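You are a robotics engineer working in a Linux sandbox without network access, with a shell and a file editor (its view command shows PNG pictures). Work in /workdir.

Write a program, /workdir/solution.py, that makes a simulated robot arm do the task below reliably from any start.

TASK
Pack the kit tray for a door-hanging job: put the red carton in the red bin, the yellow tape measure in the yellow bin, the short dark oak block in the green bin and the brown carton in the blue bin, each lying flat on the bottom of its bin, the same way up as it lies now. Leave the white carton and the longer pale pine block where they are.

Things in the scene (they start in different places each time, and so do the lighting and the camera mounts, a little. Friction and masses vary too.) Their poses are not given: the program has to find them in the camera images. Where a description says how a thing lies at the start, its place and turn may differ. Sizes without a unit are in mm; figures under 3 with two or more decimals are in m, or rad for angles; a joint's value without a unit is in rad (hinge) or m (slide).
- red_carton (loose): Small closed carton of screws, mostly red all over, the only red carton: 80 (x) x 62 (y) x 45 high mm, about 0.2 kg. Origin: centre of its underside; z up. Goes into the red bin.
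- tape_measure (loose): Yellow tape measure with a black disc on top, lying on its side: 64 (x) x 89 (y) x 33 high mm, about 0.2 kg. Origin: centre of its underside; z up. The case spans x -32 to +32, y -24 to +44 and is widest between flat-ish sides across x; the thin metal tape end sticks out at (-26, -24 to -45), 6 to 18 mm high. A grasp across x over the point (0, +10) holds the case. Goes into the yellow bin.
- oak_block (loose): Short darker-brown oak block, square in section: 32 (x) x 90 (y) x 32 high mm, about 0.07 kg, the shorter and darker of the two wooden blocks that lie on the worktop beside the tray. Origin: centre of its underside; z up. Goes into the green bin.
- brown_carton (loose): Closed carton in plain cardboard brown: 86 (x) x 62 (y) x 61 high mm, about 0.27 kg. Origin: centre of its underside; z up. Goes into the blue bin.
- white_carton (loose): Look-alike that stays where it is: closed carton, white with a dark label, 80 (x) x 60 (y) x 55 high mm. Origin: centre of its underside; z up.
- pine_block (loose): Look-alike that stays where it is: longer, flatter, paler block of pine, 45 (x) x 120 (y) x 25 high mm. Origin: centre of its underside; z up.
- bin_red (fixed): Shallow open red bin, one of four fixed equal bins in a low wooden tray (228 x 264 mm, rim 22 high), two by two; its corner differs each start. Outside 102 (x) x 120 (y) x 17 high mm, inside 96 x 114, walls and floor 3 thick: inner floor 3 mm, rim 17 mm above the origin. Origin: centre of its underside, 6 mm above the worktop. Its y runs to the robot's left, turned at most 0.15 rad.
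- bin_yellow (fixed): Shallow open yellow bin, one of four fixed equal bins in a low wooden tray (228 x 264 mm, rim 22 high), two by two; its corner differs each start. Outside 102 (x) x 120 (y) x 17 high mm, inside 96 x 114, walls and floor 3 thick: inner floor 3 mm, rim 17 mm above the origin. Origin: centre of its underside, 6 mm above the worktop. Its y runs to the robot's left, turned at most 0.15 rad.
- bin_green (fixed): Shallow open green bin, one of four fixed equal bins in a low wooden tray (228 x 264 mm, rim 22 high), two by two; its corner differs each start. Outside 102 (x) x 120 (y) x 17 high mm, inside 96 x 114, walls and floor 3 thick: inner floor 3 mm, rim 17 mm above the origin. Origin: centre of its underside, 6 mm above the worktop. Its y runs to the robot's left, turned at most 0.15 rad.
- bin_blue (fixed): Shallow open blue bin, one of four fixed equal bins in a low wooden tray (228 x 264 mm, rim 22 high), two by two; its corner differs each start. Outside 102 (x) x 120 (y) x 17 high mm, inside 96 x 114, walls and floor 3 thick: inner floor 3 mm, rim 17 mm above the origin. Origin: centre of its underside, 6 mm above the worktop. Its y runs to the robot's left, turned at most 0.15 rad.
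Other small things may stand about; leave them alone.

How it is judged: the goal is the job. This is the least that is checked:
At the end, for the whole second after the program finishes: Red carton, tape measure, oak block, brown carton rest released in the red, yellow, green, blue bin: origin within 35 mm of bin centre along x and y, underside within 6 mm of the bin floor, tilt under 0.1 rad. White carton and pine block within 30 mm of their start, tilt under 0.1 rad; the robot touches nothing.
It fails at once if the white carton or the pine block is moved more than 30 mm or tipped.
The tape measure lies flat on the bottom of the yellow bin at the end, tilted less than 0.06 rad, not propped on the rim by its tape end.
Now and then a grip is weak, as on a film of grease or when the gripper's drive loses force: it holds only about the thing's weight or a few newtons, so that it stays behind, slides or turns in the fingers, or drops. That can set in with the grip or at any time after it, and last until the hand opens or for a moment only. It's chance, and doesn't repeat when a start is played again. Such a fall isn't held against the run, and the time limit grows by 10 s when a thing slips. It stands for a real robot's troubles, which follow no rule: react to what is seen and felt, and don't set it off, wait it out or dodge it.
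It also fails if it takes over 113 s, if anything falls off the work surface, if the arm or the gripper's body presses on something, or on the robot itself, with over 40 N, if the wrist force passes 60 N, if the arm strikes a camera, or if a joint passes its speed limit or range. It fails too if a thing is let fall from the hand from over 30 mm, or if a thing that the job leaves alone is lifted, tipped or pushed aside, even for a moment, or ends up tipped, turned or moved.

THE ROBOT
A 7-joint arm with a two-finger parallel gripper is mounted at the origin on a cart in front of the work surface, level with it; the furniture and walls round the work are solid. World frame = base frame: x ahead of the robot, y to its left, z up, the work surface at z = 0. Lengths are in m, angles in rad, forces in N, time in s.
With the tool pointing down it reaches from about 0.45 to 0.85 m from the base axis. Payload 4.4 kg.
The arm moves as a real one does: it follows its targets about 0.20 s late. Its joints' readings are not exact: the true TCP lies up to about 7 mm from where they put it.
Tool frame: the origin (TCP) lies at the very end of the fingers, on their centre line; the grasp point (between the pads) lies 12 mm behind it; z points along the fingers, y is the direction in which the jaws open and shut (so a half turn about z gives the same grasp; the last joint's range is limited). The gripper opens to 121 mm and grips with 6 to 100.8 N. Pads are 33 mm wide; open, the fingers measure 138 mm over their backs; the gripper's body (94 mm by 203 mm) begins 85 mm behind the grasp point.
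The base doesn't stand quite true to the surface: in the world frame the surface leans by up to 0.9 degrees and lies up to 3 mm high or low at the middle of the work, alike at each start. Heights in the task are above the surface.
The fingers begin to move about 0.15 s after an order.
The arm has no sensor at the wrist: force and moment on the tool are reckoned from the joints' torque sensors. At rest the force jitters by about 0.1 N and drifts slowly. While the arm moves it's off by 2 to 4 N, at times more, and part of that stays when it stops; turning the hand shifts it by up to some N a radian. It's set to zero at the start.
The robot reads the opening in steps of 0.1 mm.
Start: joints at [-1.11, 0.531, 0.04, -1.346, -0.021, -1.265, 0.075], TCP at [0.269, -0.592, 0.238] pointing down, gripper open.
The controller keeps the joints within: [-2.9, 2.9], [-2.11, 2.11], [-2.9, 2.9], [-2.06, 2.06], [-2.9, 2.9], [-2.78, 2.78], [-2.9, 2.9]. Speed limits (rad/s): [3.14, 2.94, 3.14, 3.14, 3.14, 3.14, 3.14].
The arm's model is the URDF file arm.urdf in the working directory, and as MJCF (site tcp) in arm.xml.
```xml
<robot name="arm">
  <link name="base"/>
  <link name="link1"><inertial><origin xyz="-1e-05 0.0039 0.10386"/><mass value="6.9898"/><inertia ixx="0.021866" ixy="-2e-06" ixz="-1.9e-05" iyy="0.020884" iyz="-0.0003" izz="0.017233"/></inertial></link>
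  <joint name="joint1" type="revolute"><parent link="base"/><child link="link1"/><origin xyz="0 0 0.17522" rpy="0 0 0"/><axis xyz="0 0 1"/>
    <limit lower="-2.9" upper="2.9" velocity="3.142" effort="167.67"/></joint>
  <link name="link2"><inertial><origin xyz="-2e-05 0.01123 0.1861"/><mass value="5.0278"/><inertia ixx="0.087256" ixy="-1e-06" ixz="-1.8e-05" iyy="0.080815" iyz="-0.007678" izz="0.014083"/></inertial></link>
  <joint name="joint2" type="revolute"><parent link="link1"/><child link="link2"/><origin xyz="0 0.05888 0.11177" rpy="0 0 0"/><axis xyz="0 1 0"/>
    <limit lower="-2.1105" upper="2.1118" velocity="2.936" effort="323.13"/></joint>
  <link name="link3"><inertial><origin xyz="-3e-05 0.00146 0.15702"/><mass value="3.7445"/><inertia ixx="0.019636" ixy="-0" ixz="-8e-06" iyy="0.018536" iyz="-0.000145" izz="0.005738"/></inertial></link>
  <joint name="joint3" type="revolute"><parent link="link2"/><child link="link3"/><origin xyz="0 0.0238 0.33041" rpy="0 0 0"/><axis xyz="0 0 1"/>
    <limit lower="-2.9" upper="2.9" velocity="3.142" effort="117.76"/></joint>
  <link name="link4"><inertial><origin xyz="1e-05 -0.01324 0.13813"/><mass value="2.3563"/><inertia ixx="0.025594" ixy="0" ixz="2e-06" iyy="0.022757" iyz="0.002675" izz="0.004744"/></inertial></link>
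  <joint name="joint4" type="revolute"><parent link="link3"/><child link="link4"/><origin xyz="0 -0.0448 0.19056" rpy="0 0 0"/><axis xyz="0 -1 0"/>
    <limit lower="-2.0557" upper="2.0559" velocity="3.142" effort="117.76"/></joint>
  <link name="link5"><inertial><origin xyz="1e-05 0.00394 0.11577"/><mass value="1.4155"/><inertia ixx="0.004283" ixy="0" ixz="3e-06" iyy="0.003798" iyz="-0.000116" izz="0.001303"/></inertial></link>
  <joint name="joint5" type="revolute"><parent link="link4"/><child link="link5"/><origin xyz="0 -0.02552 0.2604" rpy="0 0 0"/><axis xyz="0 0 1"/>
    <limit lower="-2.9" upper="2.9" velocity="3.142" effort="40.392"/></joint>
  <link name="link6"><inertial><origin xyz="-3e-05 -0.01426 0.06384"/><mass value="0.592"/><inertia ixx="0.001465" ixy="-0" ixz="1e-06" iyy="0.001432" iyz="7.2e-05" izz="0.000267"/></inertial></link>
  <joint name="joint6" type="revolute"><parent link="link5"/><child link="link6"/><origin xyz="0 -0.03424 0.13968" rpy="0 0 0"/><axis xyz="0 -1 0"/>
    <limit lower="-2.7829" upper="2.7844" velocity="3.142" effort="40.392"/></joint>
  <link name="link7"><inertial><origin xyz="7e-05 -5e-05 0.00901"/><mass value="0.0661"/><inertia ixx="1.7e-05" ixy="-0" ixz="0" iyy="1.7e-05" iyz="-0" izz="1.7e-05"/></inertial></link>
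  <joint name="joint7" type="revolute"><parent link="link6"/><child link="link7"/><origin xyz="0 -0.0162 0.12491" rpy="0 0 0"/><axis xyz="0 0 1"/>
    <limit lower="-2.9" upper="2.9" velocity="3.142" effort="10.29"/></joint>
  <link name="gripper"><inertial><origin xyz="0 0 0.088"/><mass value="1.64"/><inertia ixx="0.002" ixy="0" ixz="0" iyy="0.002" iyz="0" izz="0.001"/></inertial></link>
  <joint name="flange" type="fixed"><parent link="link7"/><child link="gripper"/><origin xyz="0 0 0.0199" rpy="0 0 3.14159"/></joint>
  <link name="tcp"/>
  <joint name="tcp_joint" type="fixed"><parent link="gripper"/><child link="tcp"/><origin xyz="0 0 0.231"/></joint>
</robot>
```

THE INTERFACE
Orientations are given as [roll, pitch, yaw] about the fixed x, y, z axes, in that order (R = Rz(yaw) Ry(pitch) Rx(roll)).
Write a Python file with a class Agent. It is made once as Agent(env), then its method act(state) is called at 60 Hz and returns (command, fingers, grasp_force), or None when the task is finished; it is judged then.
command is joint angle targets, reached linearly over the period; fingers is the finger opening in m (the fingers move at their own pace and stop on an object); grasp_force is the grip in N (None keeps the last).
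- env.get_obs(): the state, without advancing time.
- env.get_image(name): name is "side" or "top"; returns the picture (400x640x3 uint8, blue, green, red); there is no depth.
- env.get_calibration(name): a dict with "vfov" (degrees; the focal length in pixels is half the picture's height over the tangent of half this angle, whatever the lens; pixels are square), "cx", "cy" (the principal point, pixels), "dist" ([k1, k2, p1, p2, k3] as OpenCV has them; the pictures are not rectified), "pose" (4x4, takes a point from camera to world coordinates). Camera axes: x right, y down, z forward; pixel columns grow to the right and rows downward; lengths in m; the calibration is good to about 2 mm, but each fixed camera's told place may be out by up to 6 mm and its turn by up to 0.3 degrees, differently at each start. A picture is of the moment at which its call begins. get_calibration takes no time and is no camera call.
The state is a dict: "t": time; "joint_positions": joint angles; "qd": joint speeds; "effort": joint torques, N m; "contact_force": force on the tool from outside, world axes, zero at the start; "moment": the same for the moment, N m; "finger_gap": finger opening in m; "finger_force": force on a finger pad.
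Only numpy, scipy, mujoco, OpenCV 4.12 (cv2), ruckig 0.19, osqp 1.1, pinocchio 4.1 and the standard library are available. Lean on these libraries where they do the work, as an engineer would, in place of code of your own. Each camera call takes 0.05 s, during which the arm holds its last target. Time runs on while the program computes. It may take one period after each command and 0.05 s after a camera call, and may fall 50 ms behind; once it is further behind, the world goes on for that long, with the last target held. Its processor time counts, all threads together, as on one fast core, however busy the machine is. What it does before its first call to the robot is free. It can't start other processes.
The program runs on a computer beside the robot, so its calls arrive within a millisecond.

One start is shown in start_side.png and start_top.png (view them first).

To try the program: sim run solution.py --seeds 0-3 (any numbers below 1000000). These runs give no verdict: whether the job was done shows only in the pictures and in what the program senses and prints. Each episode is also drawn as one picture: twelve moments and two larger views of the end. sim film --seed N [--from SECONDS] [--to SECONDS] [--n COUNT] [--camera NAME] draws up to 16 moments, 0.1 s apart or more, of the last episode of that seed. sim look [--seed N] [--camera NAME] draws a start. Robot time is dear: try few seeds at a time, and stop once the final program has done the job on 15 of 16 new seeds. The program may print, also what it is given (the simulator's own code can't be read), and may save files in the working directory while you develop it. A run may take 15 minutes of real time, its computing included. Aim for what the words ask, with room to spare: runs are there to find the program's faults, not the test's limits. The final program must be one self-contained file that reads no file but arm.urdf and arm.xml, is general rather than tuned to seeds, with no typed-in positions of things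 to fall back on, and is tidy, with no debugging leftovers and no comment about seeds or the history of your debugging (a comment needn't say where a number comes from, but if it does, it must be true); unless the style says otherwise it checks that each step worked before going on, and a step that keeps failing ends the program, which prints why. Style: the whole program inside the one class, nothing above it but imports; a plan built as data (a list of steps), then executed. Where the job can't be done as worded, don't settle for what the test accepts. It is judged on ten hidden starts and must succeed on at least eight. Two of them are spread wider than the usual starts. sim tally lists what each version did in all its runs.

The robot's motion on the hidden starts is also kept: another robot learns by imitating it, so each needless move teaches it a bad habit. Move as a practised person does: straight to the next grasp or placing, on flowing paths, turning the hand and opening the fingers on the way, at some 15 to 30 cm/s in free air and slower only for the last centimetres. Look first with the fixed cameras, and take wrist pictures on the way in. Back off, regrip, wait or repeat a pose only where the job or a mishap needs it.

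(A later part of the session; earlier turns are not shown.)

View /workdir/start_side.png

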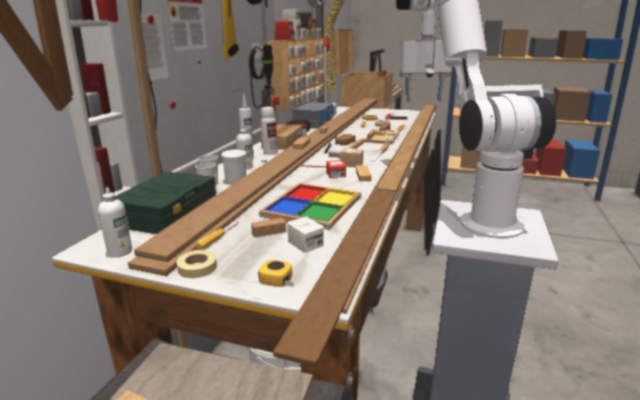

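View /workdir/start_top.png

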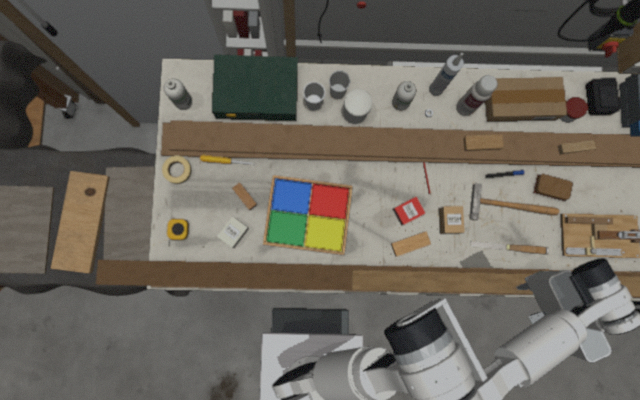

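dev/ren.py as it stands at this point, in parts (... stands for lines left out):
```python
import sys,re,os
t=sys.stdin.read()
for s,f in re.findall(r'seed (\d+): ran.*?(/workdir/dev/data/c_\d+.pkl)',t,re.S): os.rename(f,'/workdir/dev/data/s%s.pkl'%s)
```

```bash
cd /workdir; cat > solution.py <<'E'
from collections import Counter, deque
from itertools import permutations, product

import cv2
import numpy as np
import pinocchio as pin


class Agent:
    """Packs the kit tray: finds the things, builds a list of steps, and executes it.

    A pose is [x, y, height above the worktop, heading]. For a thing it is the centre of its
    underside, with the heading across its narrow side (for the tape measure: of its case).
    For the hand it is the TCP, with the heading along the line on which the jaws shut.
    Each step is a generator that yields once per control period and returns None if it
    worked, or else what went wrong.
    """

    # Size is width, length, height; "label" is the patch on top; "tips" is how far above the
    # underside the fingertips hold the thing.
    THINGS = {
        "tray": dict(size=(0.228, 0.264, 0.022), label=(0.208, 0.244)),
        "red carton": dict(size=(0.062, 0.080, 0.045), colour="red", label=(0.044, 0.035),
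                           bin="red", tips=0.020),
        "tape measure": dict(size=(0.064, 0.068, 0.033), bevel=0.008, bin="yellow", tips=0.016),
        "oak block": dict(size=(0.032, 0.090, 0.032), bin="green", tips=0.010),
        "brown carton": dict(size=(0.062, 0.086, 0.061), colour="wood", label=(0.044, 0.036),
                             bin="blue", tips=0.028),
        "pine block": dict(size=(0.045, 0.120, 0.025)),
        "white carton": dict(size=(0.060, 0.080, 0.055)),
    }
    TAPE_END, DISC_OFFSET, DISC_RADIUS = 0.021, (0.004, 0.0), 0.0177
    BIN_PITCH, BIN_INSIDE, BIN_FLOOR, BIN_RIM = (0.106, 0.124), (0.096, 0.114), 0.009, 0.023

    SURFACE = (-0.0007, 0.0100, -0.0020)  # the worktop's z = a x + b y + c, calibrated by touch
    WORKTOP = ((0.385, -0.60), (0.725, 0.56))  # corners of the area that is searched
    MAP_ORIGIN, MAP_STEP, MAP_SHAPE, MAP_HEIGHT = (0.30, -0.72), 0.004, (128, 360), 0.03
    CAMERA_DOUBT = (0.003, 0.0027)  # standard deviation of a told place and of a told turn
    EDGE_NOISE, EDGE_INSET = 1.4, 0.35  # pixels; the bright worktop eats into a silhouette
    LEAST_SCORE = 0.45

    PERIOD = 1 / 60
    SPEED, TOUCH_SPEED, ACCELERATION = 0.28, 0.01, 0.9
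    TURN_RADIUS = 0.12  # path length that one radian of turn counts for
    HEADROOM, SIDE_ROOM = 0.022, 0.02
    MAX_OPENING, FINGER_THICKNESS, PAD_WIDTH = 0.121, 0.009, 0.033
    GRIP_FORCE, TOUCH_FORCE, BUMP_FORCE = 22.0, 4.5, 25.0
    MAX_TRIES = 5

    def __init__(self, env):
        cv2.setNumThreads(1)
        self.env = env
        self.model = pin.buildModelFromUrdf("arm.urdf")
        self.data = self.model.createData()
        self.tcp = self.model.getFrameId("tcp")
        self.kit = [name for name, thing in self.THINGS.items() if "bin" in thing]
        self.shapes = {name: self.make_shape(name) for name in self.THINGS}
        self.templates = {name: self.make_templates(name) for name in self.THINGS}
        self.cells = np.moveaxis(np.indices(self.MAP_SHAPE), 0, -1) * self.MAP_STEP + self.MAP_ORIGIN
        self.cameras = {name: self.load_camera(name) for name in ("top", "side")}
        self.layers, self.spectra = {}, {}
        self.poses, self.bins, self.packed = {}, {}, set()
        self.clutter = np.zeros((0, 3))
        self.forces = deque(maxlen=24)
        self.state = env.get_obs()
        self.joints = np.array(self.state["joint_positions"])
        self.elbow = self.joints[2]
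        self.target = self.hand_pose(self.joints)
        self.opening, self.held_gap = self.MAX_OPENING, None
        self.program = self.execute([("survey", None)])

    def act(self, state):
        self.state = state
        self.forces.append(np.array(state["contact_force"]))
        try:
            next(self.program)
        except StopIteration:
            return None
        return self.joints, self.opening, self.GRIP_FORCE

    # ------------------------------------------------------------------ the plan

    def execute(self, plan):
        """Run the steps in turn. After a mishap, look again and plan what is left."""
        failures = Counter()
        while plan:
            action, job = plan.pop(0)
            trouble = yield from getattr(self, action)(job)
            if trouble:
                subject = job["name"] if job else action
                failures[subject] += 1
                print(f"{self.state['t']:.1f} s, {subject}: {trouble}")
                if failures[subject] >= self.MAX_TRIES:
                    print(f"Stopping: step '{action}' keeps failing.")
                    return
                plan = {"survey": [("survey", None)],
                        "inspect": [("stand_clear", None), ("inspect", job)],
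                        }.get(action, [("let_go", job), ("stand_aside", job), ("inspect", job)])
            elif not plan and len(self.packed) < len(self.kit):
                plan = self.make_plan()
        print("The kit tray is packed.")

    def make_plan(self):
        plan = [(action, job) for job in self.choose_jobs()
                for action in ("reach", "grip", "carry", "let_go")]
        return plan + [("stand_aside", None), ("inspect", None), ("confirm", None)]

    def choose_jobs(self):
        """The order, grasps and hand turns that pack the rest with least travel and most room."""
        left = frozenset(self.kit) - self.packed
        routes = {(left, None): (0.0, self.target, [])}
        options = {}
        for _ in left:
            longer = {}
            for (rest, _), (cost, hand, jobs) in routes.items():
                for name in sorted(rest):
                    if (name, rest) not in options:
                        options[name, rest] = self.ways_to_pack(name, left - rest)
                    for index, job in enumerate(options[name, rest]):
                        total = cost + self.travel(hand, job["pick"]) + job["cost"]
                        key = (rest - {name}, (name, index))
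                        if key not in longer or total < longer[key][0]:
                            longer[key] = (total, job["place"], jobs + [job])
            routes = longer
        return min(routes.values(), key=lambda route: route[0])[2]

    def ways_to_pack(self, name, gone):
        """Pick and place poses for a thing, once those in `gone` are out of the way."""
        thing, pose, home = self.THINGS[name], self.poses[name], self.bins[name]
        obstacles = self.obstacles(gone | {name})
        centre, _ = self.footprint(name)
        jobs = []
        for axis in (0, 1):
            width, heading = thing["size"][axis], pose[3] + axis * np.pi / 2
            height = pose[2] + max(thing["tips"], axis * (self.BIN_RIM - self.BIN_FLOOR + 0.002))
            if pose[2] > 0:
                height = max(height, self.BIN_RIM + 0.002)
            gap, room = self.finger_room(np.r_[pose[:2], height, heading], width, obstacles)
            for pick_turns, place_turns in product(range(-3, 2), repeat=2):
                pick = np.r_[pose[:2], height, heading % np.pi + pick_turns * np.pi]
                turn = home[3] + axis * np.pi / 2 + place_turns * np.pi - pick[3]
                rest = np.r_[home[:2] - self.turn(pose[3] + turn) @ centre, home[2], pose[3] + turn]
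                place = np.r_[rest[:2], home[2] + height - pose[2], pick[3] + turn]
                if abs(turn) < np.pi and self.wrist_allows(pick) and self.wrist_allows(place):
                    risk = 0.1 * abs(turn) + 0.25 * axis + 0.02 * max(0, 16 - 1000 * room) ** 2
                    jobs.append(dict(name=name, pick=pick, place=place, rest=rest, width=width,
                                     opening=width + 2 * gap, cost=self.travel(pick, place) + risk))
        return jobs

    def finger_room(self, hand, width, obstacles):
        """The best gap between each open finger and the thing, and the room that it leaves."""
        gaps = np.linspace(0.005, min(0.019, (self.MAX_OPENING - width) / 2), 15)
        across, along = abs(self.local(obstacles[obstacles[:, 2] > hand[2] - 0.001, :2], hand)).T
        across = abs(across - (width + self.FINGER_THICKNESS) / 2 - gaps[:, None]) - self.FINGER_THICKNESS / 2
        distances = np.hypot(np.maximum(across, 0), np.maximum(along - self.PAD_WIDTH / 2, 0))
        rooms = np.minimum(gaps, distances.min(axis=1, initial=1))
        return gaps[rooms.argmax()], rooms.max()

    @staticmethod
    def wrist_allows(hand):
        return abs(np.arctan2(hand[1], hand[0]) - hand[3] - np.pi / 2) < 2.55

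    def travel(self, start, goal):
        return np.linalg.norm((goal - start) * [1, 1, 0, self.TURN_RADIUS])

    # ------------------------------------------------------------------ the steps

    def survey(self, _):
        self.take_picture("top", frames=2)
        self.take_picture("side")
        self.make_layers()
        self.poses = {}
        for name in self.THINGS:
            pose = self.locate(name)
            if pose is None:
                return f"cannot find the {name}"
            self.poses[name] = pose
        self.align_cameras()
        self.make_layers()
        self.poses["white carton"] = self.detect("white carton")[1]
        self.find_bins()
        self.find_clutter()
        yield

    def reach(self, job):
        jaws = max(self.opening, job["opening"])
        path = self.make_path(job["pick"], [self.hand_box(jaws)], self.obstacles())
        if (yield from self.follow(self.time_path(path, 0.04), job["opening"])):
            yield from self.rise(0.03)
            return "the fingers met something on the way in"

    def grip(self, job):
        self.opening = 0.0
        gaps = deque(maxlen=4)
        for _ in range(90):
            yield
            gaps.append(self.state["finger_gap"])
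            settled = np.ptp(gaps) < 0.0003 and gaps[0] < job["opening"] - 0.002
            if settled or gaps[-1] < job["width"] - 0.008:
                break
        if abs(gaps[-1] - job["width"]) > 0.006:
            return f"the fingers shut to {1000 * gaps[-1]:.0f} mm, not {1000 * job['width']:.0f} mm"
        self.held_gap = gaps[-1]

    def carry(self, job):
        """Lift the thing over to its bin and lower it until the floor is felt."""
        name, pick = job["name"], job["pick"]
        corners = self.local(self.corners(name), pick)
        load = (corners.mean(0), np.ptp(corners, axis=0) / 2, pick[2] - self.poses[name][2])
        overshoot = 0.004
        path = self.make_path(job["place"] - [0, 0, overshoot, 0], [self.hand_box(job["width"]), load],
                              self.obstacles({name}))
        event = yield from self.follow(self.time_path(path, self.TOUCH_SPEED, overshoot))
        moved = self.target - pick
        self.poses[name] = self.poses[name] + moved * [1, 1, 0, 1]
        early = self.target[2] - job["place"][2]
        if event == "lost":
            return "it slipped out of the fingers"
        if event == "bump":
            yield from self.rise(0.03)
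            back = self.make_path(pick, [self.hand_box(job["width"]), load], self.obstacles({name}))
            yield from self.follow(self.time_path(back, self.TOUCH_SPEED))
            self.poses[name] = self.poses[name] - moved * [1, 1, 0, 1]
            return "it met something on the way and was put back"
        if event != "touch":
            return "the bin floor was not felt"
        if early > 0.004:
            return f"it touched down {1000 * early:.0f} mm early"
        if self.poses[name][2] <= self.BIN_FLOOR:
            self.packed.add(name)
        self.poses[name] = job["rest"]

    def let_go(self, _):
        gap, self.held_gap = self.state["finger_gap"], None
        self.opening = min(gap + 0.018, self.MAX_OPENING)
        for _ in range(60):
            yield
            if self.state["finger_gap"] > min(gap + 0.003, self.MAX_OPENING - 0.002):
                return None
        return "the fingers do not open"

    def stand_aside(self, job):
        """Withdraw just far enough for the top camera to see the job's thing, or else the tray."""
        area = self.corners("tray")
        if job:
            area = self.rectangle(0.18, 0.22) + self.poses[job["name"]][:2]
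        return (yield from self.uncover(area))

    def stand_clear(self, _):
        return (yield from self.uncover(self.worktop_grid(8).reshape(-1, 2)))

    def inspect(self, job):
        """Look where the things in view now lie, and which of them are flat in their bins."""
        self.take_picture("top", frames=2)
        self.make_layers()
        yield
        for name in self.kit:
            wanted = job is None or name == job["name"]
            if wanted or self.in_view(self.corners(name), self.state["joint_positions"]):
                pose = self.locate(name)
                if pose is None:
                    return f"cannot find the {name} lying the right way up"
                self.poses[name] = pose
                self.judge_seating(name)

    def confirm(self, _):
        yield
        if len(self.packed) < len(self.kit):
            return "not seen flat in its bin: " + ", ".join(sorted(set(self.kit) - self.packed))

    # ------------------------------------------------------------------ motion

    def hand_pose(self, joints):
        pin.framesForwardKinematics(self.model, self.data, np.asarray(joints))
        frame = self.data.oMf[self.tcp]
        x, y, z = frame.translation
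        yaw = np.arctan2(frame.rotation[1, 0], frame.rotation[0, 0])
        return np.array([x, y, z - self.world([x, y], 0)[2], yaw - np.pi / 2])

    def solve_joints(self, hand, joints, rounds=2):
        """Newton steps to a pose. The elbow swings out near the base, to keep joint 4 in range."""
        place = self.world(hand[:2], hand[2])
        attitude = pin.rpy.rpyToMatrix(np.pi, 0, hand[3] + np.pi / 2)
        elbow = self.elbow - 30 * np.clip(0.57 - np.hypot(*hand[:2]), 0, 0.19) ** 2
        for _ in range(rounds):
            jacobian = pin.computeFrameJacobian(self.model, self.data, joints, self.tcp, pin.LOCAL_WORLD_ALIGNED)
            pin.framesForwardKinematics(self.model, self.data, joints)
            frame = self.data.oMf[self.tcp]
            error = np.r_[place - frame.translation, pin.log3(attitude @ frame.rotation.T), elbow - joints[2]]
            step = np.linalg.solve(np.vstack([jacobian, np.eye(7)[2]]), error)
            joints = np.clip(joints + step / max(1, abs(step).max() / 0.4),
                             self.model.lowerPositionLimit + 0.015, self.model.upperPositionLimit - 0.015)
        return joints

    def command(self, hand):
        self.target = hand
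        self.joints = self.solve_joints(hand, self.joints)

    def hand_box(self, opening):
        """The fingers as a box in the hand's frame: centre, half sizes, depth below the TCP."""
        return np.zeros(2), np.array([opening / 2 + self.FINGER_THICKNESS, self.PAD_WIDTH / 2]), 0.0

    def make_path(self, goal, boxes, obstacles):
        """The lowest arch from here to the goal on which the boxes clear the obstacles."""
        start = self.target
        span = np.linalg.norm((goal - start)[:2]) + 0.06 * abs(goal[3] - start[3]) + 1e-6
        line = np.linspace(start[:2], goal[:2], 20)
        obstacles = obstacles[np.linalg.norm(obstacles[:, None, :2] - line, axis=2).min(1) < 0.11]
        tops = np.maximum([start[2], goal[2]], 0.05 + max(depth for _, _, depth in boxes))
        for _ in range(20):
            share, height = self.arch(start[2], goal[2], tops, min(0.5, 0.10 / span)).T
            path = start + share[:, None] * (goal - start)
            path[:, 2] = height
            # The room asked for tapers off towards the ends, where neighbours are bound to be close.
            leeway = 2 * span * np.minimum(share, 1 - share)
            offsets = obstacles[:, :2] - path[:, None, :2]
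            local = offsets @ np.moveaxis(self.turn(path[:, 3]), -1, 0)
            lack = np.zeros(len(path))
            for centre, half, depth in boxes:
                outside = abs(local - centre) - half
                near = np.maximum(outside[..., 0], outside[..., 1]) < np.minimum(leeway, self.SIDE_ROOM)[:, None]
                highest = np.where(near, obstacles[:, 2], -1).max(axis=1, initial=-1)
                lack = np.maximum(lack, highest + np.minimum(leeway, self.HEADROOM) + depth - height)
            lack[leeway < 0.003] = 0
            if lack.max() < 0.001:
                break
            worst = share[lack.argmax()]
            tops += 1.3 * lack.max() * np.minimum(1, [2 - 2 * worst, 2 * worst])
        return path

    @staticmethod
    def arch(first, last, tops, bend):
        """Points [share of the way, height]: straight up, over with rounded corners, straight down."""
        left, right = np.array([0, tops[0]]), np.array([1, tops[1]])
        u = np.linspace(0, 1, 25)[:, None]
        halves = []
        for foot, corner, other in (([0, first], left, right), ([1, last], right, left)):
            upright, level = foot + 0.4 * (corner - foot), corner + bend * (other - corner)
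            halves.append(np.vstack([foot, (1 - u) ** 2 * upright + 2 * u * (1 - u) * corner + u ** 2 * level]))
        return np.vstack([halves[0], np.linspace(halves[0][-1], halves[1][-1], 25), halves[1][::-1]])

    def time_path(self, path, end_speed, creep=0.0):
        """One pose per period along a path, slowing to `end_speed` for its last `creep` metres."""
        scale = np.array([1, 1, 1, self.TURN_RADIUS])
        knots = np.r_[0, np.cumsum(np.linalg.norm(np.diff(path, axis=0) * scale, axis=1) + 1e-9)]
        along, step = np.linspace(0, knots[-1], int(knots[-1] / 0.001) + 3, retstep=True)
        points = self.resample(path, knots, along)
        tangents = cv2.blur(np.gradient(points * scale, step, axis=0), (1, 15), borderType=cv2.BORDER_REPLICATE)
        curvature = np.linalg.norm(np.gradient(tangents, step, axis=0), axis=1) + 1e-6
        approach = end_speed + 3.5 * np.maximum(knots[-1] - creep - along, 0)
        squared = np.minimum(np.minimum(approach, self.SPEED) ** 2, 1.5 * self.ACCELERATION / curvature)
        squared[[0, -1]] = 0
        ramp = 2 * self.ACCELERATION * along
        squared = np.minimum.accumulate(squared - ramp) + ramp
        squared = np.minimum.accumulate((squared + ramp)[::-1])[::-1] - ramp
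        speed = np.sqrt(np.maximum(squared, 1e-12))
        times = np.r_[0, np.cumsum(2 * step / (speed[1:] + speed[:-1]))]
        ticks = np.arange(-3, times[-1] / self.PERIOD + 5) * self.PERIOD
        return cv2.blur(self.resample(points, times, ticks), (1, 7), borderType=cv2.BORDER_REPLICATE)

    @staticmethod
    def resample(rows, old, new):
        return np.stack([np.interp(new, old, column) for column in rows.T], axis=1)

    def follow(self, poses, opening=None):
        """Move through the poses; stop early on a "lost" thing, a "touch" at the end or a "bump"."""
        for index, pose in enumerate(poses):
            self.command(pose)
            if opening is not None and index > 0.3 * len(poses):
                self.opening = opening
            yield
            if self.held_gap is not None and self.state["finger_gap"] < self.held_gap - 0.008:
                ahead = index + np.cumsum(np.linspace(1, 0, 16))
                yield from self.glide(self.resample(poses, np.arange(len(poses)), ahead))
                return "lost"
            push = self.forces[-1] - np.mean(list(self.forces)[:15], axis=0)
            actual = np.r_[self.hand_pose(self.state["joint_positions"])[:3], pose[3]]
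            arriving = index > len(poses) / 2 and np.linalg.norm((actual - poses[-1])[:3]) < 0.04
            touched = arriving and push[2] > self.TOUCH_FORCE
            if touched or np.linalg.norm(np.r_[push[:2], max(push[2], 0)]) > self.BUMP_FORCE:
                yield from self.glide(np.linspace(pose, actual, 4 if touched else 10)[1:])
                return "touch" if touched else "bump"
        return None

    def glide(self, poses):
        for pose in poses:
            self.command(pose)
            yield

    def rise(self, height):
        yield from self.glide(self.time_path(np.array([self.target, self.target + [0, 0, height, 0]]), self.SPEED))

    def uncover(self, area):
        """Swing the arm to the nearest bearing at which it does not hide the area from above."""
        joints = self.solve_joints(np.array([0.56, 0, 0.12, -np.pi / 2]), self.joints, rounds=12)
        bearing = np.arctan2(self.target[1], self.target[0])
        choices = sorted(np.linspace(-1.4, 1.2, 53), key=lambda choice: abs(choice - bearing))
        choice = next((c for c in choices if self.in_view(area, joints + c * np.eye(7)[0])), min(choices))
        goal = np.r_[self.turn(choice) @ [0.56, 0], 0.12, self.target[3]]
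        if not self.wrist_allows(goal):
            goal[3] += choice - bearing
        path = self.make_path(goal, [self.hand_box(self.opening)], self.obstacles())
        radius = np.hypot(path[:, 0], path[:, 1])
        path[:, :2] *= np.maximum(1, min(radius[0], 0.46) / radius)[:, None]
        if (yield from self.follow(self.time_path(path, self.SPEED))) == "bump":
            yield from self.rise(0.03)
            return "the hand met something while withdrawing"
        yield from self.glide([self.target] * 6)

    def in_view(self, area, joints):
        """Whether the top camera sees all these worktop points past the arm, taken as a chain of balls."""
        pin.framesForwardKinematics(self.model, self.data, np.asarray(joints))
        chain = [np.r_[self.data.oMi[joint].translation, radius]
                 for joint, radius in ((2, 0.09), (3, 0.09), (4, 0.11), (5, 0.06), (6, 0.08), (7, 0.10))]
        chain.append(np.r_[self.data.oMf[self.tcp].translation, 0.07])
        balls = self.resample(np.array(chain), np.arange(7), np.linspace(0, 6, 19))
        eye = self.cameras["top"]["place"]
        rays = self.world(np.vstack([area, area.mean(0)]), self.MAP_HEIGHT) - eye
        rays /= np.linalg.norm(rays, axis=1, keepdims=True)
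        return (np.linalg.norm(np.cross(rays[:, None], balls[:, :3] - eye), axis=2) > balls[:, 3]).all()

    # ------------------------------------------------------------------ the scene

    @staticmethod
    def turn(angle):
        cos, sin = np.cos(angle), np.sin(angle)
        return np.array([[cos, -sin], [sin, cos]])

    @staticmethod
    def rectangle(width, length):
        return np.array([[-1, -1], [1, -1], [1, 1], [-1, 1]]) * [width / 2, length / 2]

    def placed(self, points, pose):
        return points @ self.turn(pose[3]).T + pose[:2]

    def local(self, points, pose):
        return (points - pose[:2]) @ self.turn(pose[3])

    def world(self, xy, height):
        xy = np.asarray(xy)
        z = xy @ self.SURFACE[:2] + self.SURFACE[2] + height
        return np.concatenate([xy, z[..., None]], axis=-1)

    def worktop_grid(self, count):
        return np.stack(np.meshgrid(*np.linspace(*self.WORKTOP, count).T), axis=-1)

    def footprint(self, name):
        """Centre and size, in a thing's own frame, of the rectangle round all of it."""
        extra = self.TAPE_END if name == "tape measure" else 0.0
        return np.array([0, -extra / 2]), np.add(self.THINGS[name]["size"][:2], [0, extra])

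    def corners(self, name):
        centre, size = self.footprint(name)
        return self.placed(self.rectangle(*size) + centre, self.poses[name])

    def obstacles(self, ignored=()):
        """Points [x, y, height of the top] round everything that stands on the worktop."""
        points = [self.clutter]
        for name, pose in self.poses.items():
            if name not in ignored:
                corners = self.corners(name)
                count = 24 if name == "tray" else 10
                rim = np.linspace(corners, np.roll(corners, 1, axis=0), count, endpoint=False).reshape(-1, 2)
                if name == "tray":
                    middles = (corners + np.roll(corners, 1, axis=0)) / 2
                    rim = np.vstack([rim, np.linspace(middles[:2], middles[2:], count).reshape(-1, 2)])
                points.append(np.c_[rim, np.full(len(rim), pose[2] + self.THINGS[name]["size"][2])])
        return np.vstack(points)

    def find_bins(self):
        tray = self.poses["tray"]
        centres = self.placed(self.rectangle(*self.BIN_PITCH), tray)
        patches = [np.linalg.norm(self.cells - centre, axis=-1) < 0.04 for centre in centres]
        shares = np.array([[self.layers[self.THINGS[name]["bin"]][patch].mean() for patch in patches]
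                           for name in self.kit])
        order = max(permutations(range(4)), key=lambda order: shares[range(4), order].sum())
        self.bins = {name: np.r_[centres[i], self.BIN_FLOOR, tray[3]] for name, i in zip(self.kit, order)}

    def find_clutter(self):
        """Whatever else is coloured or black, and thicker than a pencil, counts as a low obstacle."""
        mask = np.maximum(self.layers["coloured"], self.layers["black"]) > 0.5
        for name, pose in self.poses.items():
            centre, size = self.footprint(name)
            mask[mask] = (abs(self.local(self.cells[mask], pose) - centre) > size / 2 + 0.014).any(-1)
        mask = cv2.morphologyEx(np.uint8(mask), cv2.MORPH_OPEN, np.ones((3, 3)))
        rim = self.cells[mask > cv2.erode(mask, np.ones((3, 3)))][::2]
        self.clutter = np.c_[rim, np.full(len(rim), self.MAP_HEIGHT)]

    def judge_seating(self, name):
        """Work out what a thing that was just seen rests on, and whether it counts as packed."""
        corners = self.corners(name)
        half = np.array(self.BIN_INSIDE) / 2
        room = {other: half - abs(self.local(corners, home)).max(0) for other, home in self.bins.items()}
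        in_tray = (abs(self.local(corners, self.poses["tray"])) < self.footprint("tray")[1] / 2 - 0.003).all(1)
        if any(spare.min() > -0.003 for spare in room.values()):
            self.poses[name][2] = self.BIN_FLOOR
        else:
            self.poses[name][2] = (self.BIN_FLOOR + self.BIN_RIM) / 2 * in_tray.any()
        # The top of a thing propped on the rim leans inwards, so one that was not felt to reach
        # the floor must be seen further from the walls than that lean.
        size = np.array(self.THINGS[name]["size"])
        extent = np.ptp(self.local(corners, self.bins[name]), axis=0)
        needed = -0.003 if name in self.packed else size[2] * (self.BIN_RIM - self.BIN_FLOOR) / extent
        if (room[name] > needed).all():
            self.packed.add(name)
        else:
            self.packed.discard(name)

    # ------------------------------------------------------------------ pictures

    def load_camera(self, name):
        told = self.env.get_calibration(name)
        pose = np.array(told["pose"])
        return dict(turn=pose[:3, :3], place=pose[:3, 3], focal=200 / np.tan(np.radians(told["vfov"]) / 2),
                    centre=np.array([told["cx"], told["cy"]]), dist=told["dist"], shift=np.zeros(6))

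    @staticmethod
    def project(camera, points):
        local = (points - camera["place"]) @ camera["turn"]
        x, y = local[..., 0] / local[..., 2], local[..., 1] / local[..., 2]
        k1, k2, p1, p2, k3 = camera["dist"]
        r2 = x * x + y * y
        scale = 1 + r2 * (k1 + r2 * (k2 + r2 * k3)) + 2 * (p1 * y + p2 * x)
        return np.stack([x * scale + p2 * r2, y * scale + p1 * r2], axis=-1) * camera["focal"] + camera["centre"]

    @staticmethod
    def sample(image, pixels):
        return cv2.remap(image, np.float32(pixels), None, cv2.INTER_LINEAR, borderMode=cv2.BORDER_REPLICATE)

    def take_picture(self, name, frames=1):
        """Balance the colours on the bare worktop; keep chroma, which shadows hardly alter, and shade."""
        camera = self.cameras[name]
        image = sum(np.float32(self.env.get_image(name)) for _ in range(frames)) / frames + 1
        colours = self.sample(image, self.project(camera, self.world(self.worktop_grid(50), 0))).reshape(-1, 3)
        palest = np.argsort(colours.min(1) / colours.max(1))[len(colours) // 3:]
        white = camera.setdefault("white", np.median(colours[palest], axis=0))
        image = cv2.transform(image, np.diag(1 / white))
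        blue, green, red = cv2.split(image)
        value = cv2.max(blue, cv2.max(green, red))
        camera.update(chroma=image / cv2.merge([value] * 3), shade=cv2.log((blue + green + red) / 3))

    def make_layers(self):
        """Maps of the worktop from the top picture, each telling how much a cell is of one kind."""
        camera = self.cameras["top"]
        pixels = self.project(camera, self.world(self.cells, self.MAP_HEIGHT))
        hue, saturation, _ = cv2.split(cv2.cvtColor(self.sample(camera["chroma"], pixels), cv2.COLOR_BGR2HSV))
        coloured, vivid = np.clip((saturation - 0.13) / 0.1, 0, 1), np.clip((saturation - 0.28) / 0.1, 0, 1)
        hues = dict(wood=(29, 11), red=(0, 14), yellow=(57, 20), green=(138, 30), blue=(220, 30))
        layers = {colour: np.clip((reach - abs((hue - centre + 180) % 360 - 180)) / 6 + 0.5, 0, 1)
                  * (coloured if colour == "wood" else vivid) for colour, (centre, reach) in hues.items()}
        shade = self.sample(camera["shade"], pixels)
        dx, dy = np.gradient(shade)
        strength = dx * dx + dy * dy + 0.025 ** 2
        darkness = cv2.morphologyEx(shade, cv2.MORPH_BLACKHAT, np.ones((7, 7)))
        layers.update(coloured=coloured, bins=sum(layers[colour] for colour in hues if colour != "wood"),
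                      edge_cos=(dx * dx - dy * dy) / strength, edge_sin=2 * dx * dy / strength,
                      grey=np.clip(darkness / 0.1 - 0.4, 0, 1), black=np.clip(darkness / 0.3 - 2.5, 0, 1))
        self.layers = layers
        self.spectra = {name: cv2.dft(np.float32(layer)) for name, layer in layers.items()}

    def make_templates(self, name):
        """For each heading, the spectra of the patterns that the thing leaves in the layers."""
        cells = np.stack(np.meshgrid(*[np.fft.fftfreq(n, 1 / n) for n in self.MAP_SHAPE], indexing="ij"), axis=-1)
        headings = np.linspace(-0.25, 0.25, 11) if name == "tray" else np.arange(20) * np.pi / 20
        templates = []
        for heading in headings:
            u, v = np.moveaxis(abs(cells * self.MAP_STEP @ self.turn(heading)), -1, 0)
            kernels = {}
            for layer, region, weight in self.pattern(name, u, v, heading):
                kernels[layer] = kernels.get(layer, 0) + region * weight / region.sum()
            templates.append((heading, {layer: cv2.dft(np.float32(kernel)) for layer, kernel in kernels.items()}))
        return templates

    def pattern(self, name, u, v, heading):
        """A thing seen from above as (layer, region, weight); u and v are distances from its axes."""
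        thing = self.THINGS[name]
        beside, beyond = u - thing["size"][0] / 2, v - thing["size"][1] / 2
        outside = np.maximum(beside, beyond)
        face = outside < 0
        if name == "tray":
            return [("bins", outside < -0.010, 1), ("bins", abs(outside) < 0.008, -1)]
        if name == "tape measure":
            radius = np.hypot(u, v)
            return [("yellow", face & (radius > 0.022) & (radius < 0.038), 1), ("coloured", radius < 0.014, -1)]
        if name == "white carton":
            rim, sign = abs(outside) < 0.003, np.sign(beside - beyond)
            word = np.maximum(u - 0.016, v - 0.005)
            return [("grey", word < 0, 0.7), ("grey", (outside < -0.003) & (word > 0.005), -1),
                    ("edge_cos", rim, 0.5 * sign * np.cos(2 * heading)),
                    ("edge_sin", rim, 0.5 * sign * np.sin(2 * heading)),
                    ("coloured", face, -2), ("black", face, -10)]
        if "label" in thing:
            label = np.maximum(u - thing["label"][0] / 2, v - thing["label"][1] / 2)
            return [(thing["colour"], face & (label > 0.002), 1), ("coloured", label < -0.003, -1)]
        border = (outside > 0.003) & (outside < 0.012)
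        return [("wood", face, 1), ("wood", border & (beyond < 0), -0.6), ("wood", border & (beside < 0), -0.6)]

    def detect(self, name):
        """Score and rough pose of the best match of a thing's templates on the worktop."""
        searched = cv2.inRange(self.cells, *self.WORKTOP)
        if name == "oak block" and "pine block" in self.poses:
            searched[(abs(self.local(self.cells, self.poses["pine block"])) < (0.02, 0.06)).all(-1)] = 0
        best = (-np.inf,)
        for heading, kernels in self.templates[name]:
            spectrum = sum(cv2.mulSpectrums(self.spectra[layer], kernel, 0, conjB=True)
                           for layer, kernel in kernels.items())
            scores = cv2.idft(spectrum, flags=cv2.DFT_SCALE | cv2.DFT_REAL_OUTPUT)
            _, score, _, (column, row) = cv2.minMaxLoc(scores, searched)
            best = max(best, (score, row, column, heading))
        score, row, column, heading = best
        eye = self.cameras["top"]["place"]
        # A block is matched by its whole silhouette, anything else by its top.
        height = self.THINGS[name]["size"][2] * (0.5 if "block" in name else 1)
        xy = eye[:2] + (self.cells[row, column] - eye[:2]) * (eye[2] - height) / (eye[2] - self.MAP_HEIGHT)
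        return score, np.r_[xy, 0, heading]

    def locate(self, name):
        """A thing's pose from the top picture, or None. A known pose nearby is given some credit."""
        score, pose = self.detect(name)
        if score < self.LEAST_SCORE:
            return None
        if name == "white carton":
            return pose
        quarters = range(4 if name == "tape measure" else 1)
        fits = [self.fit(name, pose + [0, 0, 0, quarter * np.pi / 2]) for quarter in quarters]
        known = self.poses.get(name)
        if known is not None and np.linalg.norm((known - pose)[:2]) < 0.025:
            support, pose = self.fit(name, np.r_[pose[:2], known[2:]])
            fits.append((support + 0.1, pose))
        return max(fits, key=lambda fit: fit[0])[1]

    # ------------------------------------------------------------------ fitting edges

    def make_shape(self, name):
        """A thing's outline, and that of the label or disc on its top."""
        thing = self.THINGS[name]
        if name == "tape measure":
            angles = np.arange(24) * np.pi / 12
            circle = np.c_[np.cos(angles), np.sin(angles)]
            rounded = circle / np.linalg.norm(2 * circle / thing["size"][:2], ord=3.7, axis=1, keepdims=True)
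            return rounded, circle[::2] * self.DISC_RADIUS + self.DISC_OFFSET
        return self.rectangle(*thing["size"][:2]), self.rectangle(*thing["label"]) if "label" in thing else None

    def contour(self, name, pose, camera):
        """Points on a thing's silhouette and label, their normals in the picture, and which is which."""
        outline, mark = self.shapes[name]
        top, bevel = pose[2] + self.THINGS[name]["size"][2], self.THINGS[name].get("bevel", 0)
        corners = self.placed(outline, pose)
        low, high = self.world(corners, pose[2] + bevel), self.world(corners, top - bevel)
        sides, to_eye = np.roll(corners, -1, axis=0) - corners, camera["place"][:2] - corners
        facing = sides[:, 1] * to_eye[:, 0] > sides[:, 0] * to_eye[:, 1]
        upright = facing != np.roll(facing, 1)
        starts = [np.where(facing[:, None], low, high), low[upright]]
        ends = [np.where(facing[:, None], np.roll(low, -1, axis=0), np.roll(high, -1, axis=0)), high[upright]]
        outer = sum(map(len, starts))
        if mark is not None:
            starts.append(self.world(self.placed(mark, pose), top))
            ends.append(np.roll(starts[-1], -1, axis=0))
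        starts, ends = np.vstack(starts), np.vstack(ends)
        along = self.project(camera, ends) - self.project(camera, starts)
        lengths = np.linalg.norm(along, axis=1) + 1e-9
        counts = np.rint(lengths / 2.5).astype(int)
        edge = np.repeat(np.arange(len(counts)), counts)
        share = (np.arange(len(edge)) - (np.cumsum(counts) - counts)[edge] + 1) / (counts[edge] + 1)
        normals = along[:, ::-1] * [1, -1] / lengths[:, None]
        return starts[edge] + share[:, None] * (ends - starts)[edge], normals[edge], edge < outer

    def hidden(self, name, points, camera):
        """Which of a thing's points have another loose thing between them and the camera."""
        hidden = np.zeros(len(points), bool)
        for other, pose in self.poses.items():
            if other not in (name, "tray"):
                half = np.array(self.THINGS[other]["size"]) / 2
                axes = pin.rpy.rpyToMatrix(0, 0, pose[3])
                start = (points - self.world(pose[:2], pose[2] + half[2])) @ axes
                ray = (camera["place"] - points) @ axes + 1e-9
                a, b = (half + 0.003 - start) / ray, (-half - 0.003 - start) / ray
                hidden |= np.maximum(np.minimum(a, b).max(1), 0) < np.maximum(a, b).min(1)
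        return hidden

    def measure_edges(self, name, pose, camera, reach):
        """Contour points, their pixels per metre of motion, offsets to the colour edges, and weights."""
        points, normals, outer = self.contour(name, pose, camera)
        pixels = self.project(camera, points)
        steps = np.arange(-reach - 0.5, reach + 0.75, 0.5)
        profile = self.sample(camera["chroma"], pixels[:, None] + steps[:, None] * normals[:, None])
        contrast = np.linalg.norm(profile[:, 2:] - profile[:, :-2], axis=2)
        steps = steps[1:-1]
        peak = steps[np.argmax(contrast * np.exp(-(steps / reach) ** 2), axis=1)]
        hump = contrast ** 2 * (abs(steps - peak[:, None]) < 1.1) + 1e-12
        outward = outer * np.sign(((pixels - pixels.mean(0)) * normals).sum(1))
        offsets = hump @ steps / hump.sum(1) + outward * self.EDGE_INSET
        weights = np.clip(np.sqrt(hump.max(1)) / 0.04 - 0.75, 0, 1) / (1 + (3 * offsets / reach) ** 2)
        nudged = self.project(camera, points[:, None] + 1e-4 * np.eye(3)) - pixels[:, None]
        return points, np.einsum("nij,nj->ni", nudged, normals) / 1e-4, offsets, weights

    @staticmethod
    def pose_slopes(points, slopes, pose):
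        arm = points[:, :2] - pose[:2]
        return np.c_[slopes[:, :2], arm[:, 0] * slopes[:, 1] - arm[:, 1] * slopes[:, 0]]

    def fit(self, name, pose):
        """Pull a pose onto the edges in the top picture; also tell how well they support it."""
        pose = pose.copy()
        for reach in (3, 2, 2, 2):
            points, slopes, offsets, weights = self.measure_edges(name, pose, self.cameras["top"], reach)
            rows = self.pose_slopes(points, slopes, pose)
            damped = rows.T * weights @ rows + np.diag([1e4, 1e4, 5])
            pose[[0, 1, 3]] += np.linalg.solve(damped, rows.T @ (weights * offsets))
        return weights.mean(), pose

    def align_cameras(self):
        """Adjust both cameras and the things together until the two pictures agree."""
        names = [name for name in self.poses if name != "white carton"]
        free = np.zeros(3 * len(names))
        prior = np.r_[np.tile(np.repeat(self.CAMERA_DOUBT, 3), 2) ** -2, free]
        for side_reach in (5, 4, 3, 2, 2):
            normal = np.diag(prior + 1)
            pull = -prior * np.concatenate([camera["shift"] for camera in self.cameras.values()] + [free])
            for i, (camera, reach) in enumerate(zip(self.cameras.values(), (2, side_reach))):
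                for j, name in enumerate(names):
                    points, slopes, offsets, weights = self.measure_edges(name, self.poses[name], camera, reach)
                    weights = weights * ~self.hidden(name, points, camera) / self.EDGE_NOISE ** 2
                    rows = np.zeros((len(points), len(prior)))
                    rows[:, 6 * i:6 * i + 6] = -np.c_[slopes, np.cross(points - camera["place"], slopes)]
                    rows[:, 12 + 3 * j:15 + 3 * j] = self.pose_slopes(points, slopes, self.poses[name])
                    normal += rows.T * weights @ rows
                    pull += rows.T @ (weights * offsets)
            step = np.linalg.solve(normal, pull)
            for camera, shift in zip(self.cameras.values(), step[:12].reshape(2, 6)):
                camera["shift"] += shift
                camera["place"] = camera["place"] + shift[:3]
                camera["turn"] = pin.exp3(shift[3:]) @ camera["turn"]
            for name, change in zip(names, step[12:].reshape(-1, 3)):
                self.poses[name][[0, 1, 3]] += change
E
cd dev; export OMP_NUM_THREADS=1 OPENBLAS_NUM_THREADS=1
cat > off.py <<'E'
# offline: survey on saved pictures, then kinematic dry run of the plan
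import sys,os,time;sys.path[:0]=['/workdir','/workdir/dev'];os.chdir('/workdir');sys.dont_write_bytecode=True
from com import *
from solution import Agent
class Env:
    def __init__(s,d): s.d=d;s.k=0
    def get_obs(s): return s.d['st']
    def get_calibration(s,n): return s.d[n+'_cal']
    def get_image(s,n): s.k^=1; return s.d[n+('' if s.k else '2')]
if __name__=='__main__':
  o=[]
  for i in range(int(sys.argv[1]),int(sys.argv[2])):
    d=load(i);a=Agent(Env(d));t=time.process_time();list(a.survey(None));J=a.choose_jobs();t=time.process_time()-t
    sc=[a.detect(n)[0] for n in a.THINGS]
    p=a.poses['white carton'];c=a.cameras['top']
    u=a.project(c,a.world(p[:2],.05)).astype(int);im=(d['top']/2+d['top2']/2)[u[1]-24:u[1]+24,u[0]-24:u[0]+24]
    im=cv2.resize(((im/np.median(im,(0,1))-1)*300+140).clip(0,255).astype('u1'),None,fx=4,fy=4,interpolation=cv2.INTER_CUBIC)
    cv2.polylines(im,[((a.project(c,a.world(a.corners('white carton'),.055))-u+24.5)*4).astype('i4')],True,(255,0,255));o.append(im)
    Q=[];H=[];tp=0;R=[]
    for j in J:
        n=j['name'];R.append(a.finger_room(j['pick'],j['width'],a.obstacles({n}))[1])
        t0=time.process_time();P=a.time_path(a.make_path(j['pick'],[a.hand_box(j['opening'])],a.obstacles()),.04);tp=max(tp,time.process_time()-t0)
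        for _ in a.glide(P):Q.append(a.joints)
        H.append(P[:,2].max());co=a.local(a.corners(n),j['pick'])
        P=a.time_path(a.make_path(j['place'],[a.hand_box(j['width']),(co.mean(0),np.ptp(co,axis=0)/2,j['pick'][2])],a.obstacles({n})),.01)
        for _ in a.glide(P):Q.append(a.joints)
        H.append(P[:,2].max());a.poses[n]=j['rest']
    a.follow=a.glide
    for _ in a.stand_aside(None):Q.append(a.joints)
    Q=np.array(Q)
    print(i,'sc',np.round([min(sc[:6]),sc[6]],2),'cpu %.2f %.3f'%(t,tp),'T %.1f'%(len(Q)/60),'q4,7',abs(Q).max(0)[[3,6]].round(2),'qd %.2f'%(abs(np.diff(Q,axis=0)).max()*60),'H',(np.array(H[1:])*1e3).astype(int),'room',(np.array(R)*1e3).astype(int),[j['name'][0]+'%d'%(j['width']*1e3) for j in J],a.target[:2].round(2))
  cv2.imwrite('dev/a.png',grid(o,10))
E
python off.py 0 40
```

View /workdir/dev/a.png

```text
0 sc [0.94 1.04] cpu 0.20 0.005 T 21.2 q4,7 [1.98 2.11] qd 1.38 H [109  95 100 106 121 105 118] room [19 19 14 19] ['o32', 'b62', 'r62', 't64'] [ 0.49 -0.27]
1 sc [0.9  1.02] cpu 0.19 0.003 T 21.1 q4,7 [1.98 1.86] qd 0.98 H [ 85  82 116 100 112 104  67] room [19 19 19 19] ['t64', 'r62', 'b62', 'o32'] [ 0.48 -0.29]
2 sc [0.87 1.08] cpu 0.18 0.005 T 19.4 q4,7 [1.96 2.23] qd 2.00 H [ 76  91  74  86  90 101  94] room [19 19 19 19] ['t64', 'r62', 'o32', 'b62'] [0.5  0.24]
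3 sc [0.88 1.02] cpu 0.18 0.004 T 20.2 q4,7 [1.96 2.14] qd 0.71 H [111  87  97  95  94 101 132] room [19 16 16 19] ['r62', 'o32', 'b62', 't64'] [0.53 0.19]
4 sc [0.92 0.89] cpu 0.21 0.005 T 20.6 q4,7 [1.92 2.14] qd 1.04 H [108 105  94 108  74  75  64] room [17 19 19 19] ['b86', 'r62', 't64', 'o32'] [0.53 0.19]
5 sc [0.9  0.89] cpu 0.21 0.004 T 21.5 q4,7 [1.99 2.06] qd 1.14 H [ 97  95  93  98 119 101 135] room [15 19 19 19] ['o32', 'b62', 't64', 'r62'] [ 0.49 -0.27]
6 sc [0.88 0.89] cpu 0.20 0.004 T 19.7 q4,7 [1.96 2.04] qd 1.74 H [ 67  97 102  98 136  96  97] room [19 19 19 19] ['o32', 'b62', 'r80', 't64'] [ 0.46 -0.32]
7 sc [0.92 1.03] cpu 0.21 0.003 T 20.7 q4,7 [1.98 2.06] qd 1.65 H [ 82 101  71  84 102  85  91] room [15 16 19 19] ['b62', 't64', 'r62', 'o32'] [ 0.46 -0.32]
8 sc [0.81 0.63] cpu 0.19 0.004 T 21.3 q4,7 [1.99 2.17] qd 1.95 H [ 85  97 100 112 130  85 103] room [19 19 18 19] ['t64', 'b62', 'r62', 'o32'] [ 0.46 -0.32]
9 sc [0.85 1.04] cpu 0.17 0.004 T 21.1 q4,7 [1.93 2.33] qd 1.19 H [108  74  83  95 110 106 123] room [19 19 14 13] ['o32', 't64', 'b62', 'r62'] [ 0.48 -0.29]
10 sc [0.87 1.04] cpu 0.16 0.004 T 20.1 q4,7 [1.95 1.98] qd 1.12 H [ 70 100 104 100  95  87  98] room [19 19 19 19] ['t68', 'b62', 'r62', 'o32'] [ 0.46 -0.32]
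11 sc [0.84 1.05] cpu 0.17 0.005 T 19.2 q4,7 [1.97 2.51] qd 1.78 H [ 93 109 122  74  86  82  74] room [19 19 19 19] ['b62', 't64', 'o32', 'r62'] [0.53 0.17]
12 sc [0.83 1.  ] cpu 0.18 0.004 T 20.3 q4,7 [1.95 2.2 ] qd 1.74 H [ 82  85  96  98  96 109 111] room [19 19 19 19] ['r62', 't64', 'b62', 'o32'] [ 0.48 -0.29]
13 sc [0.91 1.06] cpu 0.19 0.005 T 21.8 q4,7 [1.98 2.25] qd 1.39 H [ 74 106  98  96  84 110 123] room [15 17 16 19] ['r62', 'o32', 'b62', 't64'] [ 0.46 -0.32]
14 sc [0.86 0.98] cpu 0.19 0.004 T 21.7 q4,7 [1.95 2.14] qd 1.94 H [ 86 104  64  82  90  88 102] room [19 19 19 19] ['b62', 'o32', 'r62', 't64'] [ 0.48 -0.29]
15 sc [0.81 0.91] cpu 0.21 0.005 T 19.5 q4,7 [1.96 2.14] qd 1.09 H [102  98 134  85  64  89 116] room [19 19 18 19] ['b62', 'r62', 'o32', 't64'] [0.53 0.19]
16 sc [0.83 0.97] cpu 0.21 0.004 T 21.1 q4,7 [2.   1.98] qd 1.57 H [ 64  97  83 105  91 106 135] room [13 15 19 19] ['o32', 'b62', 't64', 'r62'] [0.52 0.22]
17 sc [0.82 1.05] cpu 0.18 0.003 T 20.6 q4,7 [2.   1.94] qd 1.89 H [ 75 104 120  99 119 100 113] room [19 19 19 19] ['t64', 'r62', 'b62', 'o32'] [ 0.49 -0.27]
18 sc [0.88 1.01] cpu 0.17 0.004 T 20.3 q4,7 [1.97 1.81] qd 1.69 H [107  82  87  88  95  90  93] room [19 19 19 19] ['t64', 'r62', 'o32', 'b62'] [0.53 0.17]
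19 sc [0.83 1.05] cpu 0.17 0.004 T 19.6 q4,7 [1.98 2.6 ] qd 0.95 H [ 97 103 129  86  64  87 112] room [19 19 19 19] ['b62', 'r62', 'o32', 't64'] [ 0.49 -0.27]
20 sc [0.75 1.07] cpu 0.16 0.004 T 20.8 q4,7 [1.96 2.28] qd 1.81 H [ 75 100  88 103 118  75  64] room [19 17 19 19] ['r62', 'b86', 't64', 'o32'] [ 0.5  -0.24]
21 sc [0.89 1.07] cpu 0.16 0.004 T 21.9 q4,7 [1.96 1.96] qd 1.50 H [ 63  96 100 107 118 110 118] room [19 19 19 19] ['o32', 'b62', 'r62', 't64'] [ 0.46 -0.32]
22 sc [0.88 1.03] cpu 0.16 0.004 T 21.5 q4,7 [1.98 2.08] qd 1.38 H [ 81  74  92  82  87 100 127] room [19 19 19 19] ['o32', 't64', 'r62', 'b62'] [ 0.48 -0.29]
23 sc [0.89 1.04] cpu 0.18 0.003 T 19.8 q4,7 [1.95 1.93] qd 1.93 H [ 76 100  82 103 113  74  80] room [19 19 19 19] ['r62', 'b62', 'o32', 't64'] [ 0.48 -0.29]
24 sc [0.83 0.77] cpu 0.19 0.004 T 20.5 q4,7 [1.98 1.97] qd 1.97 H [ 72  94  82 107 110  86  64] room [19 19 19 19] ['t68', 'b62', 'r62', 'o32'] [ 0.46 -0.32]
25 sc [0.91 1.08] cpu 0.20 0.003 T 21.2 q4,7 [1.97 1.99] qd 1.70 H [ 79  98 120 111 126  81  92] room [19 19 19 19] ['r62', 'b62', 't64', 'o32'] [ 0.48 -0.29]
26 sc [0.89 1.04] cpu 0.17 0.004 T 20.7 q4,7 [1.98 1.49] qd 2.24 H [ 73  98  99 104  91  82 117] room [19 17 19 19] ['t68', 'b86', 'o32', 'r62'] [0.49 0.27]
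27 sc [0.92 0.99] cpu 0.18 0.004 T 21.3 q4,7 [1.99 1.57] qd 1.90 H [103  84 102 100  98 111 133] room [19 19 19 19] ['r62', 'o32', 'b62', 't64'] [0.5  0.24]
28 sc [0.86 1.07] cpu 0.18 0.005 T 19.3 q4,7 [1.98 2.3 ] qd 1.84 H [ 81  90  82 106  74  87  95] room [19 19 15 19] ['o32', 'b62', 'r62', 't64'] [ 0.49 -0.27]
29 sc [0.92 1.02] cpu 0.17 0.005 T 22.1 q4,7 [1.99 1.66] qd 1.53 H [102  88  89  90  98  97 116] room [19 19 19 19] ['r62', 'o32', 't64', 'b62'] [0.52 0.22]
30 sc [0.88 1.08] cpu 0.19 0.005 T 19.7 q4,7 [1.98 2.01] qd 1.67 H [103  82 102  97  95 100 115] room [19 15 19 19] ['r62', 't68', 'b62', 'o32'] [ 0.49 -0.27]
31 sc [0.87 1.1 ] cpu 0.18 0.004 T 19.0 q4,7 [2.   2.29] qd 2.14 H [103 111  70 114 128  82  91] room [19 19 19 13] ['b62', 't64', 'r62', 'o32'] [0.52 0.22]
32 sc [0.9  0.77] cpu 0.18 0.004 T 20.7 q4,7 [1.99 2.22] qd 1.20 H [ 82 105 134  86  80  74  86] room [19 19 15 19] ['b62', 'r62', 't64', 'o32'] [0.5  0.24]
33 sc [0.92 1.05] cpu 0.18 0.004 T 21.3 q4,7 [1.99 2.13] qd 1.56 H [112  83  99  97  97 103 126] room [19 19 19 19] ['t64', 'o32', 'b62', 'r62'] [0.52 0.22]
34 sc [0.84 0.97] cpu 0.18 0.004 T 21.2 q4,7 [1.98 1.93] qd 1.88 H [ 75  97 112  99 109 103 102] room [19 19 19 15] ['r62', 't64', 'b62', 'o32'] [0.49 0.27]
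35 sc [0.91 0.96] cpu 0.19 0.005 T 21.3 q4,7 [1.99 2.12] qd 1.84 H [ 74  96 106  98 110  97 114] room [19 19 19 19] ['r62', 'o32', 't64', 'b62'] [ 0.49 -0.27]
36 sc [0.87 1.08] cpu 0.17 0.003 T 21.0 q4,7 [1.99 1.74] qd 1.54 H [113  99 118 113 123  82  92] room [19 19 19 19] ['r62', 'b62', 't64', 'o32'] [0.52 0.22]
37 sc [0.83 1.05] cpu 0.17 0.003 T 19.7 q4,7 [1.96 1.76] qd 2.12 H [124  99 114 105 134  75 101] room [19 19 19 19] ['r62', 'b62', 't64', 'o32'] [0.53 0.19]
38 sc [0.91 0.99] cpu 0.17 0.003 T 20.3 q4,7 [2.   2.17] qd 1.66 H [ 72  90 116  98 113 112 127] room [12 12 19 18] ['o32', 'r62', 'b62', 't64'] [ 0.45 -0.34]
39 sc [0.91 0.99] cpu 0.18 0.005 T 20.6 q4,7 [1.99 2.33] qd 1.49 H [ 78  94 111  97  84 102 127] room [19 12 19 19] ['r62', 't64', 'b62', 'o32'] [0.53 0.19]
```

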